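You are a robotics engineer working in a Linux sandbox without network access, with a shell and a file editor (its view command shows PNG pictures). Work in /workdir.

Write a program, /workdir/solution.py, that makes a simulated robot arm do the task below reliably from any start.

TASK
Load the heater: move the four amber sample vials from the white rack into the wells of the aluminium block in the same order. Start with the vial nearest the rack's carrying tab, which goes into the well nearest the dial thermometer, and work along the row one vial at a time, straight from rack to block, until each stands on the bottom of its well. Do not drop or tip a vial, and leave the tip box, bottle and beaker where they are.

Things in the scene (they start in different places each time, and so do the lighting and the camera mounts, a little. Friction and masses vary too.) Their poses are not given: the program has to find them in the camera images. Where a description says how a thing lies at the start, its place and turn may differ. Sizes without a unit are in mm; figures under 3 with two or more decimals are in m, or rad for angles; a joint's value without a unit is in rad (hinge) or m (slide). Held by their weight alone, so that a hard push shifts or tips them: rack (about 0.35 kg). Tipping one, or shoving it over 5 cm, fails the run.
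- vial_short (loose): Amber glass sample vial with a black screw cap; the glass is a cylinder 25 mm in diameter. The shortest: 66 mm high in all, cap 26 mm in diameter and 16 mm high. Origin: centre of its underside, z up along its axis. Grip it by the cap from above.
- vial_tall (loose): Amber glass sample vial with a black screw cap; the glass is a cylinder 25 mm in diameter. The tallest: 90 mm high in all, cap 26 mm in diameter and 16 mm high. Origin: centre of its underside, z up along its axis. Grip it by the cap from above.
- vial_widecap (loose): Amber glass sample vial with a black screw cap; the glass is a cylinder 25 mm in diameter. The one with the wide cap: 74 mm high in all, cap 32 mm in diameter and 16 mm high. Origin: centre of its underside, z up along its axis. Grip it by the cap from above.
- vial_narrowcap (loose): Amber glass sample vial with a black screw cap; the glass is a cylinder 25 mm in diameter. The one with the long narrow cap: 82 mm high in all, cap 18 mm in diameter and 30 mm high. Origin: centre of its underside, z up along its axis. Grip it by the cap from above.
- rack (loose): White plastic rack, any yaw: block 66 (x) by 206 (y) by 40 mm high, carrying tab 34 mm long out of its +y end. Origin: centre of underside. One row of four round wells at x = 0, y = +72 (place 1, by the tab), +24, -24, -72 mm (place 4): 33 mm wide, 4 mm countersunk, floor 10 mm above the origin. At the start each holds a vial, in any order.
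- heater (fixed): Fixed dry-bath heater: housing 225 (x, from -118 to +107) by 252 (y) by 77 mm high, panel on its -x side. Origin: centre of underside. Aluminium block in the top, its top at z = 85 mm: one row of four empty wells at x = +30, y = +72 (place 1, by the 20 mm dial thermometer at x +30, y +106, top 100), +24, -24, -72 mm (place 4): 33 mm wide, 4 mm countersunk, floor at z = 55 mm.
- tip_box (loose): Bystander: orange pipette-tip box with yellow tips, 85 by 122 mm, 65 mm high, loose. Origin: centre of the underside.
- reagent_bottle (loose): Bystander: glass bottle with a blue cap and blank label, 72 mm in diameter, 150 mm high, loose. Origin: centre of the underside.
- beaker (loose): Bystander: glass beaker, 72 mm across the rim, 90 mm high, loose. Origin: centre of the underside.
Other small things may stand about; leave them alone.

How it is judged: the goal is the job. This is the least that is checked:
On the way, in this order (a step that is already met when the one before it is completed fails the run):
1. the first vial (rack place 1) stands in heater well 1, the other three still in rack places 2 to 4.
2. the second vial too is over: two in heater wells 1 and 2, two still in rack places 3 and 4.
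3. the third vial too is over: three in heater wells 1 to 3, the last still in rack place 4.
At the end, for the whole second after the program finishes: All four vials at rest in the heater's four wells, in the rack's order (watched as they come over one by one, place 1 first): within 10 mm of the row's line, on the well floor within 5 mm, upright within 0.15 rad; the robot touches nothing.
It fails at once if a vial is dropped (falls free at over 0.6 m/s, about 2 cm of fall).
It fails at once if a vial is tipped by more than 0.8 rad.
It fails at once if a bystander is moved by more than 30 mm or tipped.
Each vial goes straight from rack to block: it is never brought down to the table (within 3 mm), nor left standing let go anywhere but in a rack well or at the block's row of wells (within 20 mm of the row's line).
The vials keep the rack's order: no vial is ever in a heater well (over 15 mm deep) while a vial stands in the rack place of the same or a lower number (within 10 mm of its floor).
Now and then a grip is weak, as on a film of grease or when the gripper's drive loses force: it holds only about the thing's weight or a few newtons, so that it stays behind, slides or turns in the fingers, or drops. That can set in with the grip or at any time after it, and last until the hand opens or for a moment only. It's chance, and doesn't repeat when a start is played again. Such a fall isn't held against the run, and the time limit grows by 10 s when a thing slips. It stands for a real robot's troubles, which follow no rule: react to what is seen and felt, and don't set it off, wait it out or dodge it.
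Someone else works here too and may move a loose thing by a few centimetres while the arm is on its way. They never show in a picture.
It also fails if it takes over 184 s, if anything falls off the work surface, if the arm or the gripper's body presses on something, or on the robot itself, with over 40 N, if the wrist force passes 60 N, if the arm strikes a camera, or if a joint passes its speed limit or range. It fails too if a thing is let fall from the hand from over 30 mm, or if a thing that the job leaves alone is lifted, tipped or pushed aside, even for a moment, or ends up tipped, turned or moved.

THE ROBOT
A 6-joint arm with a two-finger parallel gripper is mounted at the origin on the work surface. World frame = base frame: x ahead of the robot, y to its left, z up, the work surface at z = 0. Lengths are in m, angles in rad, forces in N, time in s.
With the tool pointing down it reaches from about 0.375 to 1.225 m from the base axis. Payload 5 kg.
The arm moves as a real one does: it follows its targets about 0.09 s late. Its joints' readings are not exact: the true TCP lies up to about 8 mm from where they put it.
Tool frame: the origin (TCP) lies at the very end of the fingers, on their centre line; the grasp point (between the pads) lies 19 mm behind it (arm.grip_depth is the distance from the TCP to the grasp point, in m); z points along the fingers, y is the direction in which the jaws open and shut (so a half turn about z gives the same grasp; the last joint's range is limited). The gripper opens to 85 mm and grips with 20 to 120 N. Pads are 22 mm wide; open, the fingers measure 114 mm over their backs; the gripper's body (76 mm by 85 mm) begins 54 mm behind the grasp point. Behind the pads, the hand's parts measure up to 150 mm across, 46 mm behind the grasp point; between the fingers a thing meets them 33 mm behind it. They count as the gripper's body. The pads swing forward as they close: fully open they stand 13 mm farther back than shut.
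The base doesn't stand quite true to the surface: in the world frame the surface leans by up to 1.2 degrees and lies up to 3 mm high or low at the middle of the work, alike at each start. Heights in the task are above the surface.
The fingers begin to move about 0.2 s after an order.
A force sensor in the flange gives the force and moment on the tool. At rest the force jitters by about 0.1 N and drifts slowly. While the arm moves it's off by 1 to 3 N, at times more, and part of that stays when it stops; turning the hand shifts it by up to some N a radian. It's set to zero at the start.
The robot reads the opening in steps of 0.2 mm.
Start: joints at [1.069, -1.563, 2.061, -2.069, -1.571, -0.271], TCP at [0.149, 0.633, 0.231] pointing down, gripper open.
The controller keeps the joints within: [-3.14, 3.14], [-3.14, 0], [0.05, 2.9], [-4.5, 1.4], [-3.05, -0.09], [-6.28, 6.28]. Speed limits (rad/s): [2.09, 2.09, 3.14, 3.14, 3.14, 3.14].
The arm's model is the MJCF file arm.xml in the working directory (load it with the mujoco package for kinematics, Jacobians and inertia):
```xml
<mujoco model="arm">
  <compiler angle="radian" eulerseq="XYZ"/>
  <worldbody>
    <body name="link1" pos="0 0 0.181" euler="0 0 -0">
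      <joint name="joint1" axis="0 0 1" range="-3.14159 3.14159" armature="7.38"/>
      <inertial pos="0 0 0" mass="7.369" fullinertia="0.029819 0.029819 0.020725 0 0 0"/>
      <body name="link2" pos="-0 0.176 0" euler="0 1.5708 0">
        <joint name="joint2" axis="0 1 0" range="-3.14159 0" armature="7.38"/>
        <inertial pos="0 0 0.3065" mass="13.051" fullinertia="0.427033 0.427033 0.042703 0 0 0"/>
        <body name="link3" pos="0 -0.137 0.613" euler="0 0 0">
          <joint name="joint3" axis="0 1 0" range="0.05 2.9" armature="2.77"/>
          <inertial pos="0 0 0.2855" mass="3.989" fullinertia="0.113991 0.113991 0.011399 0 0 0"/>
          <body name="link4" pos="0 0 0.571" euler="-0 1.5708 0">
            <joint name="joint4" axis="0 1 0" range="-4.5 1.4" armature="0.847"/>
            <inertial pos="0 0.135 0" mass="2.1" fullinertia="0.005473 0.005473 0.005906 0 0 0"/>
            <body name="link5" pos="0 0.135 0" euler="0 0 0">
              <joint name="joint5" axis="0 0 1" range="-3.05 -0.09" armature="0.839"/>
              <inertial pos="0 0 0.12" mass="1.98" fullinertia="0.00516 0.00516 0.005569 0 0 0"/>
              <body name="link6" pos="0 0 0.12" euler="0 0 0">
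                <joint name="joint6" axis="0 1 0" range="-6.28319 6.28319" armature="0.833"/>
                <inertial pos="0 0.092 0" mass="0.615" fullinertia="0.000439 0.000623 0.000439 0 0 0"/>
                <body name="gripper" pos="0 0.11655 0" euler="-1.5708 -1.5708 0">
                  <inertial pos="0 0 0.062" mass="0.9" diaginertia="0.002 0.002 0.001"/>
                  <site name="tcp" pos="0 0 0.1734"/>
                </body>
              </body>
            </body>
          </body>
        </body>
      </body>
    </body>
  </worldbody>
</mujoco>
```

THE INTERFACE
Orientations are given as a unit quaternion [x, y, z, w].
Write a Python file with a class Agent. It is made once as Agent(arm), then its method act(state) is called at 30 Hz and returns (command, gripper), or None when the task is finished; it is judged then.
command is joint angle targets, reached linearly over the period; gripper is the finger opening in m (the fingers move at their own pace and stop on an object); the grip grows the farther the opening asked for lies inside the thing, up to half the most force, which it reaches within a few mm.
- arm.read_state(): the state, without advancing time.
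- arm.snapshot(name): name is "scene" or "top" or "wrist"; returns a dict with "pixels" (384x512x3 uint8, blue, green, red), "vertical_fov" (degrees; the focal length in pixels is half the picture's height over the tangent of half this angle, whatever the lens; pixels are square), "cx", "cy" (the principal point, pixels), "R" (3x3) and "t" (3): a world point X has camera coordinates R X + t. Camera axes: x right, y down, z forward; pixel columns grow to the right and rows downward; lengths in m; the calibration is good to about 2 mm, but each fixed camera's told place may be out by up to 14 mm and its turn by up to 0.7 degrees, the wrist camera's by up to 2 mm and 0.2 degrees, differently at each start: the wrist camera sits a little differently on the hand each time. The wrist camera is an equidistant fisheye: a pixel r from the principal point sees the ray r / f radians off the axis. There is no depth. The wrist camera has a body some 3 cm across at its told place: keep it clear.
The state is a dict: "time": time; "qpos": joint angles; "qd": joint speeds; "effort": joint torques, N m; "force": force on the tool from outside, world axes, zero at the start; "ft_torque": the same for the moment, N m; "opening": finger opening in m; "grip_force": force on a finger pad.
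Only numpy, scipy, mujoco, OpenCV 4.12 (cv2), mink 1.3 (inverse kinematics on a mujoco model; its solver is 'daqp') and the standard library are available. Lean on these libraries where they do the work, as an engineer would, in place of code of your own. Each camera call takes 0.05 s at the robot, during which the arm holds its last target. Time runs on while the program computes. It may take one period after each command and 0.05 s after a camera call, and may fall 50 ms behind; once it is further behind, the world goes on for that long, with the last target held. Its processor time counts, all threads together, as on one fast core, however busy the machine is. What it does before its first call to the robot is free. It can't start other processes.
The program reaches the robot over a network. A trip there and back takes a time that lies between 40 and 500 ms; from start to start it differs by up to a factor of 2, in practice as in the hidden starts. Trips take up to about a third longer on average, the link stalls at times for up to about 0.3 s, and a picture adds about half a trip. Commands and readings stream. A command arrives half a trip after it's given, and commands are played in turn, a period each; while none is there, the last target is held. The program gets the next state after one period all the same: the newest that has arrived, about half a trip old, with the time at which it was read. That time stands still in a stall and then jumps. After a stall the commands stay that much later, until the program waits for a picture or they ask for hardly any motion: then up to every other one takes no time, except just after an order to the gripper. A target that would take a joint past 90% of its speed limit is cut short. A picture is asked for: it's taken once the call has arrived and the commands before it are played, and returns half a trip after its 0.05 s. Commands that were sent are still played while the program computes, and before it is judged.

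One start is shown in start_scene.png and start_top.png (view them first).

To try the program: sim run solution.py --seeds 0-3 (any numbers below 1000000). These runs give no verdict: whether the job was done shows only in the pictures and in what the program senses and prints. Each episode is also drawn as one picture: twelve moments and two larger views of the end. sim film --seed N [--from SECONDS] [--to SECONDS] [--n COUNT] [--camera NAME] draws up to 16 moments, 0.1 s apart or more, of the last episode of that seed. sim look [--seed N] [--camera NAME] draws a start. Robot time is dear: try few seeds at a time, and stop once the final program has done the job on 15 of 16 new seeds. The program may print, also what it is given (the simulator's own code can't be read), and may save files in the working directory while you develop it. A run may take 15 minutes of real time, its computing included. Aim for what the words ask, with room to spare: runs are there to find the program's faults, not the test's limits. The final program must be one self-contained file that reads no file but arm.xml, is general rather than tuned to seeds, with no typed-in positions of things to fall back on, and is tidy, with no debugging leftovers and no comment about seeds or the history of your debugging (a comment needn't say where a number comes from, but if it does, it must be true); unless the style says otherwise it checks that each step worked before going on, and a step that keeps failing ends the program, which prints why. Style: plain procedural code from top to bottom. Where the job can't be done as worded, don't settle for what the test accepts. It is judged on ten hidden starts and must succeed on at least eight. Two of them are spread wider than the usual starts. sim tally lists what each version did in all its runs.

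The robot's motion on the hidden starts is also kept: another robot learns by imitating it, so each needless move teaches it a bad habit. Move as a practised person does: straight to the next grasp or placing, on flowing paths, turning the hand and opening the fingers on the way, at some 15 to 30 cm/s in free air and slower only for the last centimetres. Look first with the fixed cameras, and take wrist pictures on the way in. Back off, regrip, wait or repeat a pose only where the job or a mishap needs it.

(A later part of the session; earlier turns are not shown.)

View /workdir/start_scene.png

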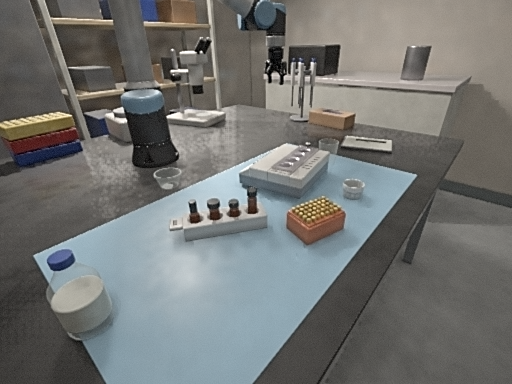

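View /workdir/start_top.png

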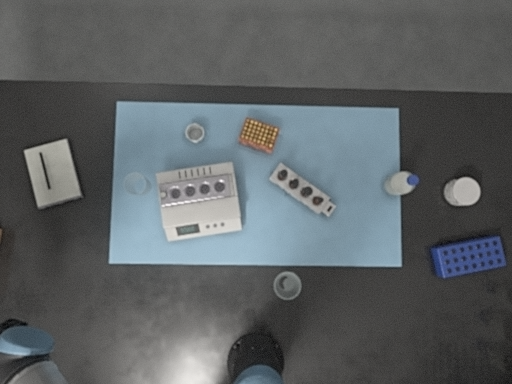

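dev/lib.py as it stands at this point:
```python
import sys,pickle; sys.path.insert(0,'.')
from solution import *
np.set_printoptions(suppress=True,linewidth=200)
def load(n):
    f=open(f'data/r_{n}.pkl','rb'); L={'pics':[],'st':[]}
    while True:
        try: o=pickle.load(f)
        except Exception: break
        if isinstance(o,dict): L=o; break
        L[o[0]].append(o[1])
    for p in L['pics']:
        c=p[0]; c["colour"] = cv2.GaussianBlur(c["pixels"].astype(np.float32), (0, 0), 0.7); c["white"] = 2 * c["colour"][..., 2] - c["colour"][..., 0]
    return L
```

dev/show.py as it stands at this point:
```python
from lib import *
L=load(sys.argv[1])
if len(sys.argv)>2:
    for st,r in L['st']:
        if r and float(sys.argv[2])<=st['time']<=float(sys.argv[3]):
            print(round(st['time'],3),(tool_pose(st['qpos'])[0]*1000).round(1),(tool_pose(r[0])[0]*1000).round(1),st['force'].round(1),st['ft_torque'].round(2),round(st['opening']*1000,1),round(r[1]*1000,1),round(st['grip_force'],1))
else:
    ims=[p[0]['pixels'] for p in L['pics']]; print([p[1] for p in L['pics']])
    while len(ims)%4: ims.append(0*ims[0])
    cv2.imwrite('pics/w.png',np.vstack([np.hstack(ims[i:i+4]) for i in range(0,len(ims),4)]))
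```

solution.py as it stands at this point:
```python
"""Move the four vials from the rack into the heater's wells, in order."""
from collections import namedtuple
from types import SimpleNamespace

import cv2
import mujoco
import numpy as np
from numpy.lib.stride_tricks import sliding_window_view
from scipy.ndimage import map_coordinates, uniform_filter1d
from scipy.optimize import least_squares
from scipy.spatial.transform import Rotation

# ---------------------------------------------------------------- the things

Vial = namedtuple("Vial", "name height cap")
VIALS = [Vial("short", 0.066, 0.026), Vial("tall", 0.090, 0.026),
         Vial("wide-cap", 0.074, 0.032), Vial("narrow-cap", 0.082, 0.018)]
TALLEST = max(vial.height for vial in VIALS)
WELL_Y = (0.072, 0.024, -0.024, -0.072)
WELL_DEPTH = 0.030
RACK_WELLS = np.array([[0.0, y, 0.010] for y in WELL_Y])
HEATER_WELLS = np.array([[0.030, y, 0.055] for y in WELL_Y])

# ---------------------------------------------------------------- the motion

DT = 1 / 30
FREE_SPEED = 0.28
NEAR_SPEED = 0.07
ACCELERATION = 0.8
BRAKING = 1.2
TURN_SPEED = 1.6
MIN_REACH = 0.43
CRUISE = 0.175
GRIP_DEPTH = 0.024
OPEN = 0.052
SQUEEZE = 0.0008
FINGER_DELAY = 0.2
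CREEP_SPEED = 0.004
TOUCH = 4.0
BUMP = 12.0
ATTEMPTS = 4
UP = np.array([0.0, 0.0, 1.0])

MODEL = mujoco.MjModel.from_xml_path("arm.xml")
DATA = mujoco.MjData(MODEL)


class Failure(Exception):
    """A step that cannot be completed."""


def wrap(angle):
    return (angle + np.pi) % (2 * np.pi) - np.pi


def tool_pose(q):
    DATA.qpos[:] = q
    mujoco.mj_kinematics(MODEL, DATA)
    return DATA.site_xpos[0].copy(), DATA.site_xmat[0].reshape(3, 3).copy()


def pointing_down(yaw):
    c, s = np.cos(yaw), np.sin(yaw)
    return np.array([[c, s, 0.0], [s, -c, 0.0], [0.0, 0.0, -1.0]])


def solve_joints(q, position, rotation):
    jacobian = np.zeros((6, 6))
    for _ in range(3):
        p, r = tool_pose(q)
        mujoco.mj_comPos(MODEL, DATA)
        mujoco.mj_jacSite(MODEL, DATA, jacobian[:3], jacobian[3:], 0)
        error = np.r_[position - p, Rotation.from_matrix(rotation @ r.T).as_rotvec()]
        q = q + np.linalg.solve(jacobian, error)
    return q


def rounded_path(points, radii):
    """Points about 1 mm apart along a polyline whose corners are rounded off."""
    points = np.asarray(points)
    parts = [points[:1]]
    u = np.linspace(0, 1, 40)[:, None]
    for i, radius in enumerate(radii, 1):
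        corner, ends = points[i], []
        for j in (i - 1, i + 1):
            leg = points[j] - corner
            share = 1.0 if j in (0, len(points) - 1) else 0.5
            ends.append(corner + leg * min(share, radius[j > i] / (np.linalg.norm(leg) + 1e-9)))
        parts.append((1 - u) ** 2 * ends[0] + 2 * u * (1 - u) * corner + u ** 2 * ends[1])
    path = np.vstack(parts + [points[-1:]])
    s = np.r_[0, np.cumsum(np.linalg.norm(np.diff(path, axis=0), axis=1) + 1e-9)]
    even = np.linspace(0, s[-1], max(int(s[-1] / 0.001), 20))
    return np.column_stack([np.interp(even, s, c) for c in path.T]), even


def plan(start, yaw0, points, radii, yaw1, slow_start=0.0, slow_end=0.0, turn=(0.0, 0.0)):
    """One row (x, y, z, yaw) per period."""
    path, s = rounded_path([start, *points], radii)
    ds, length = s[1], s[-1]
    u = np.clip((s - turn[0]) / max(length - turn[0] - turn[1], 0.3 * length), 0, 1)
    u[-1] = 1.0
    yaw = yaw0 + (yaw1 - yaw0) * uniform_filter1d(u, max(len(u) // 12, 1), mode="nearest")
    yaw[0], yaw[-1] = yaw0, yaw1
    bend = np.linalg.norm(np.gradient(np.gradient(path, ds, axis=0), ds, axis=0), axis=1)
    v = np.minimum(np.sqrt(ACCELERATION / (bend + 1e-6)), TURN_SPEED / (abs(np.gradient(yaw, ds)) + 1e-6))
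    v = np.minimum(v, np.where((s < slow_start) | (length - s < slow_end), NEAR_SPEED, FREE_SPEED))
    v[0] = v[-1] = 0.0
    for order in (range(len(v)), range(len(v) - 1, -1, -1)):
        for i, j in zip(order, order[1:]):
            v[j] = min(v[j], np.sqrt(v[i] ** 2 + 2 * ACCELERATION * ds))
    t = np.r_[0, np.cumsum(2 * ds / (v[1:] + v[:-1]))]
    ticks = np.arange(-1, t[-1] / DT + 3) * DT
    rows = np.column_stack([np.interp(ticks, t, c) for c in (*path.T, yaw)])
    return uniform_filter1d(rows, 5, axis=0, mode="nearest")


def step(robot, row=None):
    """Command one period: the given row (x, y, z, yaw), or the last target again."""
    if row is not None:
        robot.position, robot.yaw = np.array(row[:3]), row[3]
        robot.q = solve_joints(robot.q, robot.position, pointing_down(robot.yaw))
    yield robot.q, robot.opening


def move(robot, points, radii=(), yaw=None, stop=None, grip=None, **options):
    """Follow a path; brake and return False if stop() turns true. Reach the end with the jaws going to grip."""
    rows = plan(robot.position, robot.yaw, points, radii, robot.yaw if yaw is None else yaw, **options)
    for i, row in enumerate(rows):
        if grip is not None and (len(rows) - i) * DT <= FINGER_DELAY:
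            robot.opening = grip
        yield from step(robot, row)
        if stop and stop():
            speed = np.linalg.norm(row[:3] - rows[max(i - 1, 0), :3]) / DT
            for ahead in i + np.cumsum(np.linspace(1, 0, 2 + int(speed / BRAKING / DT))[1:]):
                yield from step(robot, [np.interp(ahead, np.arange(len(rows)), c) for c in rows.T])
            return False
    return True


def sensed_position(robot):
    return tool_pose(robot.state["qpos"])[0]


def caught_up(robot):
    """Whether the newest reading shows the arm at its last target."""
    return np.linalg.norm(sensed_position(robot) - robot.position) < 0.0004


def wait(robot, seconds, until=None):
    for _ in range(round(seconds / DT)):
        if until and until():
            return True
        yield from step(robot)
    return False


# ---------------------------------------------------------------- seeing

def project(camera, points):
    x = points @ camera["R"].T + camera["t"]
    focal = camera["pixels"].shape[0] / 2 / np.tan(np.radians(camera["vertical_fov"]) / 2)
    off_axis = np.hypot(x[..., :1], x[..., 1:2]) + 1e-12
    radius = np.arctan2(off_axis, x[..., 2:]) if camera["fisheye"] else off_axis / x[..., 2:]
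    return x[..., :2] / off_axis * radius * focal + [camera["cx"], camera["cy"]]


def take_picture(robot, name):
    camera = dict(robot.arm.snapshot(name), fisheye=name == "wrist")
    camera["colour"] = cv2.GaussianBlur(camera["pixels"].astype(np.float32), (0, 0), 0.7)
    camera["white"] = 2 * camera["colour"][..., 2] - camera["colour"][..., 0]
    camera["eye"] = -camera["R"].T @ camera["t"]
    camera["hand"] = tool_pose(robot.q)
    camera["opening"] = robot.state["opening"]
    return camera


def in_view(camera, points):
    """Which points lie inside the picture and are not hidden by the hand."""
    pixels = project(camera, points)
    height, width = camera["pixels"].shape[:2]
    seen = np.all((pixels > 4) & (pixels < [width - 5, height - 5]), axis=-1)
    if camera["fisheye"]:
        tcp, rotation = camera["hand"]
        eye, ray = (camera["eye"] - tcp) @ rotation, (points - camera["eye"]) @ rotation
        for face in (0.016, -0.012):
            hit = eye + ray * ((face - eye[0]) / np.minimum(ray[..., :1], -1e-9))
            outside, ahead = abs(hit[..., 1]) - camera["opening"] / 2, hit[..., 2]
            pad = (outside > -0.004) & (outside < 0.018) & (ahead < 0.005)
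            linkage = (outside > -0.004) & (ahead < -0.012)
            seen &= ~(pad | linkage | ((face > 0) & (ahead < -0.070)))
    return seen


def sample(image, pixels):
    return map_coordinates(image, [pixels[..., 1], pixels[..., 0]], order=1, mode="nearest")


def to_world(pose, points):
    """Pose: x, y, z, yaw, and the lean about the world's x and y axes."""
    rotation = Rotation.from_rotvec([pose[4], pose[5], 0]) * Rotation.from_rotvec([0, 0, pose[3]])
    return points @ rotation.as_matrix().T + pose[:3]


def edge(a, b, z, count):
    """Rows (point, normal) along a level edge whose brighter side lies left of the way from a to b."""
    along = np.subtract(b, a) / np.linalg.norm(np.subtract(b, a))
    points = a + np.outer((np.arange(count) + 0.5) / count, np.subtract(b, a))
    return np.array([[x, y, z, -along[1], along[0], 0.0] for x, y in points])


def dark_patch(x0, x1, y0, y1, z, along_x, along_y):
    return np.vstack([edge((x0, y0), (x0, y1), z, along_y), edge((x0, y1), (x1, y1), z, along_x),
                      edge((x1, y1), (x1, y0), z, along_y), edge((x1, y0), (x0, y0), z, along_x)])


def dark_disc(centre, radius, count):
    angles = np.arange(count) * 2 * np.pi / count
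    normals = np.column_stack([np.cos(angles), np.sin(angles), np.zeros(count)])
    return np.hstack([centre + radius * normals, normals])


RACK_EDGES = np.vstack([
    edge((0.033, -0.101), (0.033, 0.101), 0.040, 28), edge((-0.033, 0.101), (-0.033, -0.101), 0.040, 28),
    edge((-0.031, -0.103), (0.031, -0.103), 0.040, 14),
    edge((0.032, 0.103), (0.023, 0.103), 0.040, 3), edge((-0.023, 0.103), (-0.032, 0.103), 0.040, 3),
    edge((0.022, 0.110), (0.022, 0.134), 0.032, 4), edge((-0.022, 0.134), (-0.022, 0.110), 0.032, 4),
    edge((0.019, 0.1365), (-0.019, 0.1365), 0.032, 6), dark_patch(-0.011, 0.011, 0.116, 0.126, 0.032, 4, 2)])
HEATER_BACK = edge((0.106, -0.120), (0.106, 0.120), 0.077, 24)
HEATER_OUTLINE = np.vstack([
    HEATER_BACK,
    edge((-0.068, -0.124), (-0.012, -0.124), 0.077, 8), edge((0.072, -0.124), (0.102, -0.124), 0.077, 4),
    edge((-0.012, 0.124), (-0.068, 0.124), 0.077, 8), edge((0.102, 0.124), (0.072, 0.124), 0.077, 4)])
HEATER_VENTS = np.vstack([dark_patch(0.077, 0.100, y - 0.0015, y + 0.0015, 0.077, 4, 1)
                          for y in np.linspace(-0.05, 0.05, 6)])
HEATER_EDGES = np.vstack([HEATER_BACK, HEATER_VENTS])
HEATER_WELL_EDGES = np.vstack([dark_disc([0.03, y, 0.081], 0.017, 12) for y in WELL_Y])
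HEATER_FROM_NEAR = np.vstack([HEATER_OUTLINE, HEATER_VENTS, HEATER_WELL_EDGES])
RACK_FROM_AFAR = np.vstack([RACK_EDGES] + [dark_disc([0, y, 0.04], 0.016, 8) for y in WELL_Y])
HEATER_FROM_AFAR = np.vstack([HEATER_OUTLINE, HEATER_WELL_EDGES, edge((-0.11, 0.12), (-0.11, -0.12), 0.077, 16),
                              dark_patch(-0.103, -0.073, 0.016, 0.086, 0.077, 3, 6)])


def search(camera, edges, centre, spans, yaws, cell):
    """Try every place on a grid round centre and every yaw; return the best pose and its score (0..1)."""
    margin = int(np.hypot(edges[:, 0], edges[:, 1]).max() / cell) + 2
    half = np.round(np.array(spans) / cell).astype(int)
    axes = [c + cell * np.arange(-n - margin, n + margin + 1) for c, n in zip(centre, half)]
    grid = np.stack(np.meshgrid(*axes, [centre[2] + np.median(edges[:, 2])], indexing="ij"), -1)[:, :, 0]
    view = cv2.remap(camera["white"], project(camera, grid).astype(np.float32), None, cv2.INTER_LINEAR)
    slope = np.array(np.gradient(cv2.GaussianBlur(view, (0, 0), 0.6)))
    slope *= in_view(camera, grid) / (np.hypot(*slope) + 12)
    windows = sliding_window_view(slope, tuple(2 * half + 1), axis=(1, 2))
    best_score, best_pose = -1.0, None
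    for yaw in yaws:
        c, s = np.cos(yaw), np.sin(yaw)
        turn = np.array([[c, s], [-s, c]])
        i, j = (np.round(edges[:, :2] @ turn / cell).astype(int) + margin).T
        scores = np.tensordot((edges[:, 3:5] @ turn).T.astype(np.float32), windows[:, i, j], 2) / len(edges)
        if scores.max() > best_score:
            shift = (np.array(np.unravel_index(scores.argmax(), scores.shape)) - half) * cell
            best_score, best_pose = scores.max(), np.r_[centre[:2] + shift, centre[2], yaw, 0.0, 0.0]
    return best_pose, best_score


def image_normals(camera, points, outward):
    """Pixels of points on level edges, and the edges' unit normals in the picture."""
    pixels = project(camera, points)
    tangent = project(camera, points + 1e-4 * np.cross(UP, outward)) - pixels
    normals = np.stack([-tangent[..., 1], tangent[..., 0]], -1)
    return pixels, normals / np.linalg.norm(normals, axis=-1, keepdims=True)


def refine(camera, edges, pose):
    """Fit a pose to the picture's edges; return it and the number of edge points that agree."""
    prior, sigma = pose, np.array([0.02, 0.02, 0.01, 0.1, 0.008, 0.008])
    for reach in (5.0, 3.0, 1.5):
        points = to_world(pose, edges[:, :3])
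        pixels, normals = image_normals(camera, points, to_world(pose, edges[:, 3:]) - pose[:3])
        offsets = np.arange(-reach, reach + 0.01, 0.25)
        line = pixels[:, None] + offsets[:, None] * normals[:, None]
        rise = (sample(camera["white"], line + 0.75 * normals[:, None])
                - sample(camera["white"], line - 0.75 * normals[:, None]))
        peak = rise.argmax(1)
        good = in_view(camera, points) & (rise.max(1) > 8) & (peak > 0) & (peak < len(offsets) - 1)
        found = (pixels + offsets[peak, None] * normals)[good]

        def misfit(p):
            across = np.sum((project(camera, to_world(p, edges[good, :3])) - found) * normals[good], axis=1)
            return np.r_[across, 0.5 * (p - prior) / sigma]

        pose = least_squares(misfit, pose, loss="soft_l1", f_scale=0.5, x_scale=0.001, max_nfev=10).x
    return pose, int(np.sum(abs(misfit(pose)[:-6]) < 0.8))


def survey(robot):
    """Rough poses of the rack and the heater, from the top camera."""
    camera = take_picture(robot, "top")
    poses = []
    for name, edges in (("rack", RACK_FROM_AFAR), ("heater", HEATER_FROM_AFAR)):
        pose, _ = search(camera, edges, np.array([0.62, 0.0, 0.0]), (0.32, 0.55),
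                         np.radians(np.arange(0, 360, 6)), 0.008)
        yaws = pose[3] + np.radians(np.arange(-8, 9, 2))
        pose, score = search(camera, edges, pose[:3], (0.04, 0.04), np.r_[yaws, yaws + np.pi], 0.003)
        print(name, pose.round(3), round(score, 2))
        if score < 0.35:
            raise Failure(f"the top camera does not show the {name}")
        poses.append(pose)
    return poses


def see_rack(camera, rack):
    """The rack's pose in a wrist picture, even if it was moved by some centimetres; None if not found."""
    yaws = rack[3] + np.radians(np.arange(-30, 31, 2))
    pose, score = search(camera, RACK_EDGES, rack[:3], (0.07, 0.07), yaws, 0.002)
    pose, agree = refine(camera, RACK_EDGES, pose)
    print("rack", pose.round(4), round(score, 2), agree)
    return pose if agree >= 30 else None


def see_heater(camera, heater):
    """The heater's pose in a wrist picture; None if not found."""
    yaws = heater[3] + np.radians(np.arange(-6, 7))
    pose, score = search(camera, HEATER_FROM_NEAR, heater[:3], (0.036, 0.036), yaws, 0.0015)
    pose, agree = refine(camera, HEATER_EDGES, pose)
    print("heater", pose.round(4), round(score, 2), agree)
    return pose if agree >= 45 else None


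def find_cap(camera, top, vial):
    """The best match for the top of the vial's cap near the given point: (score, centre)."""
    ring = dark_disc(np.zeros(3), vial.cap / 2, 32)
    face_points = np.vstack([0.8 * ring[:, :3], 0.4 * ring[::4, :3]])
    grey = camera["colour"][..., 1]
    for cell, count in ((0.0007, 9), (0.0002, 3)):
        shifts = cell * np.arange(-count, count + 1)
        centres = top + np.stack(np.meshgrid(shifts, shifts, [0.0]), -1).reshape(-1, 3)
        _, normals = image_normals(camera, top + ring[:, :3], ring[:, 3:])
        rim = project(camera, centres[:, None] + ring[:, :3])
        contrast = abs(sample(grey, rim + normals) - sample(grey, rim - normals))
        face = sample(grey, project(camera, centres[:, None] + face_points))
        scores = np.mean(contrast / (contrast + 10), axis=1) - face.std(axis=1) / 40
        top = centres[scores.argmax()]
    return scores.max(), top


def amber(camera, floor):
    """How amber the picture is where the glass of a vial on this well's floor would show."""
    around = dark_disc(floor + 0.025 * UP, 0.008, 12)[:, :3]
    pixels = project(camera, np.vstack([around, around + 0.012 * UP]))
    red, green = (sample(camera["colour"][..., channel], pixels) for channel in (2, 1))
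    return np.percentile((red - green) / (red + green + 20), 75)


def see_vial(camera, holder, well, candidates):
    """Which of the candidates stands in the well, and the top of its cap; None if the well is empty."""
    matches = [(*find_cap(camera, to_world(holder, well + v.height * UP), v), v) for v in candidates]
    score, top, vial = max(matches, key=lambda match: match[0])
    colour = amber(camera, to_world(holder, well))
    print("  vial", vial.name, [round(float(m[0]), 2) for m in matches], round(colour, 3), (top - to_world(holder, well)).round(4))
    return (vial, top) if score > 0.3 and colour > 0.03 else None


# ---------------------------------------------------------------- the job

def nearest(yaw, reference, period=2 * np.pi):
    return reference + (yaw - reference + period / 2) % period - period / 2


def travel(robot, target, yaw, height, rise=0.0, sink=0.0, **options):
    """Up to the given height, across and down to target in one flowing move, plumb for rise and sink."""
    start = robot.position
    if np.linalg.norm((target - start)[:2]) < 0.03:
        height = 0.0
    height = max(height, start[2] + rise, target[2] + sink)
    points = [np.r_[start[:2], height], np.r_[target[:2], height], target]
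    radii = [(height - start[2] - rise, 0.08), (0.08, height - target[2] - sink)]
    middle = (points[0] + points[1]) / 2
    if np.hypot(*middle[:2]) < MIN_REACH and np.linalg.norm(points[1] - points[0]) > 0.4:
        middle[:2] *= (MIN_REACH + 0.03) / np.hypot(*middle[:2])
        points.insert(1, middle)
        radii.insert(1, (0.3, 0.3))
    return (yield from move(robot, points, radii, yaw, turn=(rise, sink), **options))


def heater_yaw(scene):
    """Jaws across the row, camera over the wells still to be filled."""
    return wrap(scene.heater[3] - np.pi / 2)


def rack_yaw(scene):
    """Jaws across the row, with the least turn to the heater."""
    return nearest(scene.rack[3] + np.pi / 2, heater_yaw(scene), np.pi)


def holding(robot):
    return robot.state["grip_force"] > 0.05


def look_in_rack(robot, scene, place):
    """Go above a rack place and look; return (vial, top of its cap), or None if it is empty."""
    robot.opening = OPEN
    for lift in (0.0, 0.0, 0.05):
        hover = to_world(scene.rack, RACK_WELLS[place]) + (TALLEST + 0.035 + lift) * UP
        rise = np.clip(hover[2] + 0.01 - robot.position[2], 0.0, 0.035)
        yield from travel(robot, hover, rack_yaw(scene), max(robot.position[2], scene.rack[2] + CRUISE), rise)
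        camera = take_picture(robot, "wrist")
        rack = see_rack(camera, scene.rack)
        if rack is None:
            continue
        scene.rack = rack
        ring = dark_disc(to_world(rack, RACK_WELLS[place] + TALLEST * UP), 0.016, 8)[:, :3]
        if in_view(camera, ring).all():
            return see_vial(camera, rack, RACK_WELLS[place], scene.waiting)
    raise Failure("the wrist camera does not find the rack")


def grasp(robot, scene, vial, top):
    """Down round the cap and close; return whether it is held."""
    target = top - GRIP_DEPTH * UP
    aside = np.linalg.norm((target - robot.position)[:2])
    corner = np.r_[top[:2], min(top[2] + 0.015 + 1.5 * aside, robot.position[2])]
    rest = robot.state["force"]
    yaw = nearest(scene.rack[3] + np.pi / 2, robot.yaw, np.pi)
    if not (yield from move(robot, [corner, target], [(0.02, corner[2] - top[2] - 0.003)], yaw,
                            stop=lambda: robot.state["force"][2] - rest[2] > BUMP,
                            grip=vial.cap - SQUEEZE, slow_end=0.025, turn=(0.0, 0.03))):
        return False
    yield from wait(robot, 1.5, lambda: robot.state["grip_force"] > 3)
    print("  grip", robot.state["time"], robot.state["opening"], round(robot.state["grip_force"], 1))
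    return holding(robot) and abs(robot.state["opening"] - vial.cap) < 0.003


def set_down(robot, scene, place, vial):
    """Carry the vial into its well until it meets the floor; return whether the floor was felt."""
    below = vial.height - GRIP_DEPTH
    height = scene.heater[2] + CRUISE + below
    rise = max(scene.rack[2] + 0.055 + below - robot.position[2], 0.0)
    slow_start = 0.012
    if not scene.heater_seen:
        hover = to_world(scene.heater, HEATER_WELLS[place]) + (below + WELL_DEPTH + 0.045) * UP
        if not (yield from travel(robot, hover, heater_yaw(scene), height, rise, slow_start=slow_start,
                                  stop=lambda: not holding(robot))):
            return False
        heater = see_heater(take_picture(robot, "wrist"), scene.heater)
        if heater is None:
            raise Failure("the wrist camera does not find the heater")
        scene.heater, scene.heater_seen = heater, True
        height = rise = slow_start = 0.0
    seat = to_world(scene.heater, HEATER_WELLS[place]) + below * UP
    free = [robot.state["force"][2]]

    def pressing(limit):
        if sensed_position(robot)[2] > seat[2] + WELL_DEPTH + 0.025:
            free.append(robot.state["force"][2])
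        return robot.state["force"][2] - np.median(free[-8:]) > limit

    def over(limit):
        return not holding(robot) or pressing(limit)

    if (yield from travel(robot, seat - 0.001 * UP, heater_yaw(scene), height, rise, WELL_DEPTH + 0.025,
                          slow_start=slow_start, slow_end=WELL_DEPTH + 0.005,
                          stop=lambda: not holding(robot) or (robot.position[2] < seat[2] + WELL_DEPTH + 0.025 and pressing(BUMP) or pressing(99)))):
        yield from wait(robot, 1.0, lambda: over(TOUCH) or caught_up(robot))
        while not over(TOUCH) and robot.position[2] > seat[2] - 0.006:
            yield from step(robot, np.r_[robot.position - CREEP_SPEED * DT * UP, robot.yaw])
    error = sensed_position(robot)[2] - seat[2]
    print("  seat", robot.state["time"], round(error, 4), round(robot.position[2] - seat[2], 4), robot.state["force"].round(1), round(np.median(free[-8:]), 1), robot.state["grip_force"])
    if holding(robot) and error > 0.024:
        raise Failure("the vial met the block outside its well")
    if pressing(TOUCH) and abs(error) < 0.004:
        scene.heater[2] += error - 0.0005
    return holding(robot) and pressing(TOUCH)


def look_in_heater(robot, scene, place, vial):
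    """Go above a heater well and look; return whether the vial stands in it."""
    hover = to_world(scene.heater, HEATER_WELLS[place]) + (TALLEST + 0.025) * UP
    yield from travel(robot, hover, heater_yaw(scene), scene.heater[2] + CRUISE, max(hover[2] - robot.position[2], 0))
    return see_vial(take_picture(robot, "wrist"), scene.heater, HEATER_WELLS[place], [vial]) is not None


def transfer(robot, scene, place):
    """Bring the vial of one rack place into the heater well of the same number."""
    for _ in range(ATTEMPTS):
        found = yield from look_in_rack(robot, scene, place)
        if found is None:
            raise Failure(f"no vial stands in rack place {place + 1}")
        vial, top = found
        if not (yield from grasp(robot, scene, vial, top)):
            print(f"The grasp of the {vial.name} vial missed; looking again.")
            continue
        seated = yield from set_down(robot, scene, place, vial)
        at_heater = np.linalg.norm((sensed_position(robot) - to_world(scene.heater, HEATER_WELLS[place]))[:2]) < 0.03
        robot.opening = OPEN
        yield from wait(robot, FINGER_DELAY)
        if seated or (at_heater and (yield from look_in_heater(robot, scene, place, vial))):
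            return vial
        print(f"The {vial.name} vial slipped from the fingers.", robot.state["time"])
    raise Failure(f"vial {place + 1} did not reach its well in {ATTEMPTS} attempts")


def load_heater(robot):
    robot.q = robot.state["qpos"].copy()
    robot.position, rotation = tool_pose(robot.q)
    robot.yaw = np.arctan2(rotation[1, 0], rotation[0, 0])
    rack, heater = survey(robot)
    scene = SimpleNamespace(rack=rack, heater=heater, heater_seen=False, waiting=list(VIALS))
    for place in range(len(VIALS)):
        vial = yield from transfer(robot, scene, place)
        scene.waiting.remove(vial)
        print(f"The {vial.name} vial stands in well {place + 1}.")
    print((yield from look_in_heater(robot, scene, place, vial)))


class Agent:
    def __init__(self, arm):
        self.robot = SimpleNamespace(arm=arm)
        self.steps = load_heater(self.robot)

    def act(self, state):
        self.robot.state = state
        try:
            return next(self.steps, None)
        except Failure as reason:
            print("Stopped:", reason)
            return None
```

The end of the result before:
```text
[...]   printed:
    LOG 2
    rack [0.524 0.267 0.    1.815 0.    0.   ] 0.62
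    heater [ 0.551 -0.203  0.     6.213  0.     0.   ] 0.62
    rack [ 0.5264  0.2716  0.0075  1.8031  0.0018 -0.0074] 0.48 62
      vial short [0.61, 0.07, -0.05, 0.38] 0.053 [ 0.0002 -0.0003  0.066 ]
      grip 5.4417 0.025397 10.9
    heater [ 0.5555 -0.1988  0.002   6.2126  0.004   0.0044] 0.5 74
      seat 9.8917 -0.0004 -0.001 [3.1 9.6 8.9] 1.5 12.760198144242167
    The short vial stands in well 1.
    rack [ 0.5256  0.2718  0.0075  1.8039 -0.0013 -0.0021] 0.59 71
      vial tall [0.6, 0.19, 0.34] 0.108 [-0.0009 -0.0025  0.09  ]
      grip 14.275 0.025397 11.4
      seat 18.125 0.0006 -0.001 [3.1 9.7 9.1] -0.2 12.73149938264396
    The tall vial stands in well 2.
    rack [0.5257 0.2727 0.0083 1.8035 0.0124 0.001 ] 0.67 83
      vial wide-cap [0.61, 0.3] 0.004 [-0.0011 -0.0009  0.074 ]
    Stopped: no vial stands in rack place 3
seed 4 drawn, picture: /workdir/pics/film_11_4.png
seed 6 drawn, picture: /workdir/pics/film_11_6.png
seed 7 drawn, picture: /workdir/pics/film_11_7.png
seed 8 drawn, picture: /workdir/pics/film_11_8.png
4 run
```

```bash
cd /workdir; python - <<'E'
s=open('solution.py').read()
i=s.index("def amber("); j=s.index("def see_vial")
s=s[:i]+'''def amberness(camera):
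    green, red = camera["colour"][..., 1], camera["colour"][..., 2]
    return (red - green) / (red + green + 20)


def amber_in_well(camera, floor):
    """How amber the picture is at the mouth of a well, where a vial's glass would show."""
    mouth = floor + 0.028 * UP
    points = np.vstack([dark_disc(mouth, radius, 24)[:, :3] for radius in (0.005, 0.008, 0.011, 0.014)])
    return np.percentile(sample(amberness(camera), project(camera, points)), 90)


'''+s[j:]
s=s.replace("colour = amber(camera","colour = amber_in_well(camera")
open('solution.py','w').write(s)
E
cat > dev/replay.py <<'E'
from lib import *
import solution as S, io, contextlib
for n in sys.argv[1:]:
    L=load(n); print('LOG',n)
    if not L['pics']: continue
    top=L['pics'][0][0]; rb=SimpleNamespace(arm=SimpleNamespace(snapshot=lambda n:top),q=np.zeros(6),state={'opening':.05})
    with contextlib.redirect_stdout(io.StringIO()): rack,heater=survey(rb)
    seen=False
    for c,*_ in L['pics'][1:]:
        if not c['fisheye']: continue
        p=c['hand'][0]; d=lambda P,W: np.linalg.norm((to_world(P,W)-p)[:,:2],axis=1)
        with contextlib.redirect_stdout(io.StringIO()):
            if d(rack,RACK_WELLS).min()<d(heater,HEATER_WELLS).min(): rack=H=see_rack(c,rack); W=RACK_WELLS; tag='rack'
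            else:
                if not seen: heater=see_heater(c,heater); seen=True
                H=heater; W=HEATER_WELLS; tag='heat'
        k=d(H,W).argmin()
        print(tag,k,round(c['opening'],3),[(round(float(amber_in_well(c,to_world(H,w))),3),round(float(max(find_cap(c,to_world(H,w+v.height*UP),v)[0] for v in VIALS)),2)) if in_view(c,to_world(H,w+.03*UP)[None])[0] else None for w in W])
E
python dev/replay.py 0 1 2 3 4 5
```

```text
LOG 0
rack 0 0.052 [(0.079, 0.67), (0.087, 0.61), (0.007, 0.71), (0.072, 0.49)]
heat 0 0.024 [(0.098, 0.17), (-0.002, 0.23), (-0.002, 0.25), (-0.004, 0.0)]
rack 1 0.052 [(-0.0, 0.26), (0.104, 0.68), (0.01, 0.69), (0.007, 0.69)]
heat 1 0.016 [(0.004, 0.32), (0.087, 0.31), (-0.002, 0.25), (-0.003, 0.35)]
rack 2 0.052 [(-0.0, 0.29), (0.001, 0.37), (0.084, 0.63), (0.006, 0.76)]
heat 2 0.024 [(0.02, 0.58), (0.069, 0.26), (0.087, 0.33), (-0.002, 0.29)]
rack 3 0.052 [None, (-0.0, 0.32), (-0.0, 0.36), (0.057, 0.7)]
heat 3 0.03 [None, (0.034, 0.21), (0.005, 0.3), (0.083, 0.27)]
heat 3 0.052 [None, (0.035, 0.28), (0.144, 0.5), (0.057, 0.56)]
LOG 1
rack 0 0.052 [(0.053, 0.64), (0.075, 0.67), (0.01, 0.7), (0.053, 0.61)]
heat 0 0.031 [(0.052, 0.22), (-0.009, 0.31), (-0.011, 0.28), (-0.012, 0.2)]
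rack 1 0.052 [(0.005, 0.23), (0.08, 0.58), (0.011, 0.71), (0.011, 0.62)]
heat 1 0.017 [(0.003, 0.37), (0.059, 0.17), (-0.009, 0.34), (-0.01, 0.27)]
rack 2 0.052 [(0.005, 0.34), (0.005, 0.38), (0.078, 0.51), (0.009, 0.61)]
heat 2 0.025 [(0.013, 0.29), (0.028, 0.3), (0.057, 0.2), (-0.009, 0.33)]
rack 3 0.052 [None, (0.005, 0.34), (0.005, 0.39), (0.072, 0.64)]
heat 3 0.024 [None, None, (0.005, 0.28), (0.054, 0.19)]
heat 3 0.052 [None, None, (0.135, 0.42), (0.027, 0.4)]
LOG 2
rack 0 0.052 [(0.111, 0.61), (0.168, 0.42), (0.012, 0.26), None]
heat 0 0.025 [(0.082, 0.2), (-0.019, 0.17), (-0.017, 0.33), (-0.017, 0.09)]
rack 1 0.052 [(0.001, 0.34), (0.117, 0.6), (0.112, 0.46), (0.15, 0.33)]
rack 2 0.052 [(0.001, 0.31), (0.002, 0.36), (0.08, 0.61), (0.151, 0.41)]
LOG 3
rack 0 0.052 [(0.095, 0.68), (0.043, 0.72), (0.077, 0.5), (0.079, 0.52)]
LOG 4
rack 0 0.052 [(0.068, 0.63), (0.055, 0.52), (0.107, 0.3), None]
heat 0 0.017 [(0.018, 0.14), (0.016, 0.43), (0.017, 0.41), (0.019, 0.08)]
rack 1 0.052 [(0.004, 0.32), (0.032, 0.65), (0.097, 0.49), (0.007, 0.37)]
LOG 5
rack 0 0.052 [(0.109, 0.64), (0.125, 0.49), (0.13, 0.41), None]
heat 0 0.025 [(0.094, 0.05), (-0.011, 0.33), (-0.011, 0.34), (-0.011, 0.14)]
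rack 1 0.052 [(-0.001, 0.16), (0.108, 0.53), (0.108, 0.41), (0.151, 0.36)]
rack 2 0.052 [(-0.001, 0.26), (-0.001, 0.21), (0.088, 0.6), (0.107, 0.5)]
```

```bash
cd /workdir; python - <<'E'
import sys; sys.path.insert(0,'dev')
from lib import *
rows=[]
for n in (2,4,5,3):
    ims=[p[0]['pixels'][:340,170:370] for p in load(n)['pics'][1:]]
    rows+=ims
rows+=[load(1)['pics'][-1][0]['pixels'][:340,170:370],load(0)['pics'][-1][0]['pixels'][:340,170:370]]
rows=[cv2.resize(r,None,fx=1.45,fy=1.45,interpolation=cv2.INTER_CUBIC) for r in rows]
cv2.imwrite('pics/z.png',np.vstack([np.hstack(rows[:7]),np.hstack(rows[7:14])]))
E
python dev/show.py 2 16.4 19 | awk 'NR%2'
```

View /workdir/pics/z.png

```text
16.417 [549.1  20.1 242.1] [567.7 -76.3 242.2] [ 5.9  8.2 -2.5] [-0.04 -0.04  0.09] 25.4 25.2 11.9
16.492 [553.1  -0.5 242.1] [571.3 -94.6 242. ] [ 6.4 10.2 -1.6] [-0.03 -0.02  0.09] 25.4 25.2 11.9
16.55 [556.2 -16.5 242.1] [ 574.7 -112.3  241.1] [ 6.6  7.6 -1.5] [-0.02 -0.01  0.08] 25.4 25.2 11.9
16.633 [560.7 -39.4 242.1] [ 577.9 -128.4  238.6] [ 6.   7.8 -1.5] [-0.03 -0.02  0.08] 25.4 25.2 11.9
16.683 [563.3 -53.2 242.1] [ 580.6 -142.4  234. ] [ 6.1  8.4 -0. ] [-0.04 -0.02  0.08] 25.4 25.2 11.9
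16.758 [567.4 -73.8 242.1] [ 582.8 -153.9  227.5] [7.  9.5 0.2] [-0.04 -0.01  0.07] 25.4 25.2 11.9
16.825 [570.9 -92.  241.9] [ 584.6 -163.1  219.1] [6.5 8.2 0.2] [-0.07 -0.03  0.06] 25.4 25.2 11.9
16.892 [ 574.4 -109.6  241. ] [ 586.  -169.9  208.7] [ 6.7 10.5 -0.1] [-0.09 -0.04  0.07] 25.4 25.2 11.9
16.958 [ 577.6 -125.8  238.6] [ 586.8 -174.3  196.3] [ 6.9 10.6  1.7] [-0.14 -0.03  0.06] 25.4 25.2 11.9
17.0 [ 579.4 -135.   236.2] [ 587.3 -176.5  182.7] [6.3 7.9 1.2] [-0.12 -0.03  0.05] 25.4 25.2 11.9
17.092 [ 582.7 -152.   228.2] [ 587.4 -177.2  170.3] [5.2 9.6 2.5] [-0.15 -0.04  0.04] 25.4 25.2 11.9
17.133 [ 583.9 -158.2  223.3] [ 587.4 -177.2  161. ] [ 6.9 10.7  1.4] [-0.15 -0.04  0.06] 25.4 25.2 11.9
17.217 [ 585.8 -167.9  211.2] [ 587.4 -177.2  154.5] [5.8 9.  2.4] [-0.15 -0.05  0.04] 25.4 25.2 11.9
17.3 [ 586.9 -173.8  196.1] [ 587.4 -177.2  149.6] [ 5.3  8.3 -0.1] [-0.14 -0.04  0.04] 25.4 25.2 11.9
17.35 [ 587.2 -175.8  186.3] [ 587.4 -177.2  144.9] [ 6.4 10.5 -0.7] [-0.12 -0.05  0.03] 25.4 25.2 11.9
17.417 [ 587.3 -176.9  173.8] [ 587.4 -177.2  140.3] [7.2 9.1 0.4] [-0.08 -0.01  0.03] 25.4 25.2 11.9
17.492 [ 587.2 -177.1  162.6] [ 587.4 -177.2  135.6] [ 5.2  7.5 -1.9] [-0.04 -0.01  0.03] 25.4 25.2 11.9
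17.567 [ 587.2 -177.1  154.9] [ 587.4 -177.2  130.9] [ 4.5  9.3 -0.4] [-0.01  0.01  0.04] 25.4 25.2 11.9
17.6 [ 587.2 -177.2  152.1] [ 587.4 -177.2  126.4] [ 4.   8.8 -1. ] [-0.03 -0.01  0.03] 25.4 25.2 11.9
17.6 [ 587.2 -177.2  152.1] [ 587.4 -177.2  123. ] [ 4.   8.8 -1. ] [-0.03 -0.01  0.03] 25.4 25.2 11.9
17.758 [ 587.3 -177.2  140.8] [ 587.4 -177.2  121.4] [ 5.2 10.2 -0.3] [-0.03 -0.02  0.03] 25.4 25.2 11.9
17.825 [ 587.2 -177.1  137. ] [ 587.4 -177.2  121.1] [ 5.3  9.6 -2.2] [-0.02  0.01  0.01] 25.4 25.2 11.9
17.892 [ 587.3 -177.2  135.1] [ 587.4 -177.2  121.1] [4.3 9.5 0.1] [-0.04 -0.02  0.01] 25.4 25.2 11.9
17.958 [ 587.5 -177.3  131.8] [ 587.4 -177.2  121.1] [5.8 8.7 0.6] [-0.01 -0.02  0.02] 25.4 25.2 11.9
18.025 [ 587.4 -177.2  127.6] [ 587.4 -177.2  121.1] [ 5.   9.6 -0.2] [-0.04 -0.01  0.04] 25.4 25.2 11.9
18.1 [ 587.3 -177.2  123.6] [ 587.4 -177.2  121.1] [ 5.2  9.3 -0.7] [-0.03 -0.02  0.03] 25.4 25.2 11.9
18.158 [ 587.6 -177.4  122.4] [ 587.4 -177.2  121.1] [ 2.2  9.4 21.5] [0.15 1.26 0.03] 25.4 52.0 14.1
18.217 [ 588.1 -177.8  122.4] [ 587.4 -177.2  121.1] [ 0.9  9.9 22. ] [0.22 1.58 0.02] 25.4 52.0 15.0
18.292 [ 588.2 -177.9  122.4] [ 587.4 -177.2  121.1] [ 0.6 10.4 21.9] [0.26 1.73 0.03] 25.4 52.0 15.2
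18.358 [ 588.2 -177.9  122.4] [ 587.4 -177.2  121.6] [ 0.2 10.  21.1] [0.25 1.74 0.04] 25.4 52.0 15.2
18.425 [ 588.2 -177.9  122.4] [ 587.4 -177.2  123.8] [ 0.4 10.  21.2] [0.26 1.74 0.02] 25.4 52.0 15.2
18.492 [ 588.2 -177.9  122.4] [ 587.4 -177.2  129.1] [ 0.4 10.2 21.2] [0.25 1.73 0.03] 25.4 52.0 15.2
18.542 [ 587.8 -177.6  121.8] [ 587.4 -177.2  137.8] [5.5 9.3 0.1] [0.01 0.01 0.04] 31.5 52.0 0.0
18.625 [ 587.4 -177.2  121.4] [ 587.4 -177.1  147.9] [ 5.8  9.2 -0.4] [0.   0.01 0.03] 43.8 52.0 0.0
18.692 [ 587.3 -177.2  122.6] [ 587.3 -175.8  157.2] [ 5.8  9.1 -1.5] [-0.05 -0.01  0.02] 51.7 52.0 0.0
18.767 [ 587.2 -177.1  126.6] [ 586.9 -171.9  164.6] [ 5.5  8.5 -1.8] [-0.05  0.    0.04] 52.0 52.0 0.0
18.825 [ 587.1 -177.1  132.5] [ 586.3 -164.3  170.9] [ 5.8  9.4 -1. ] [-0.03 -0.    0.05] 52.0 52.0 0.0
18.892 [ 587.3 -177.   141.5] [ 585.3 -152.4  175.9] [ 5.9  9.5 -0.6] [-0.05 -0.    0.03] 52.0 52.0 0.0
18.95 [ 587.3 -176.6  150. ] [ 584.  -136.7  179.5] [ 4.5  9.3 -0.2] [-0.12 -0.01  0.02] 52.0 52.0 0.0
```

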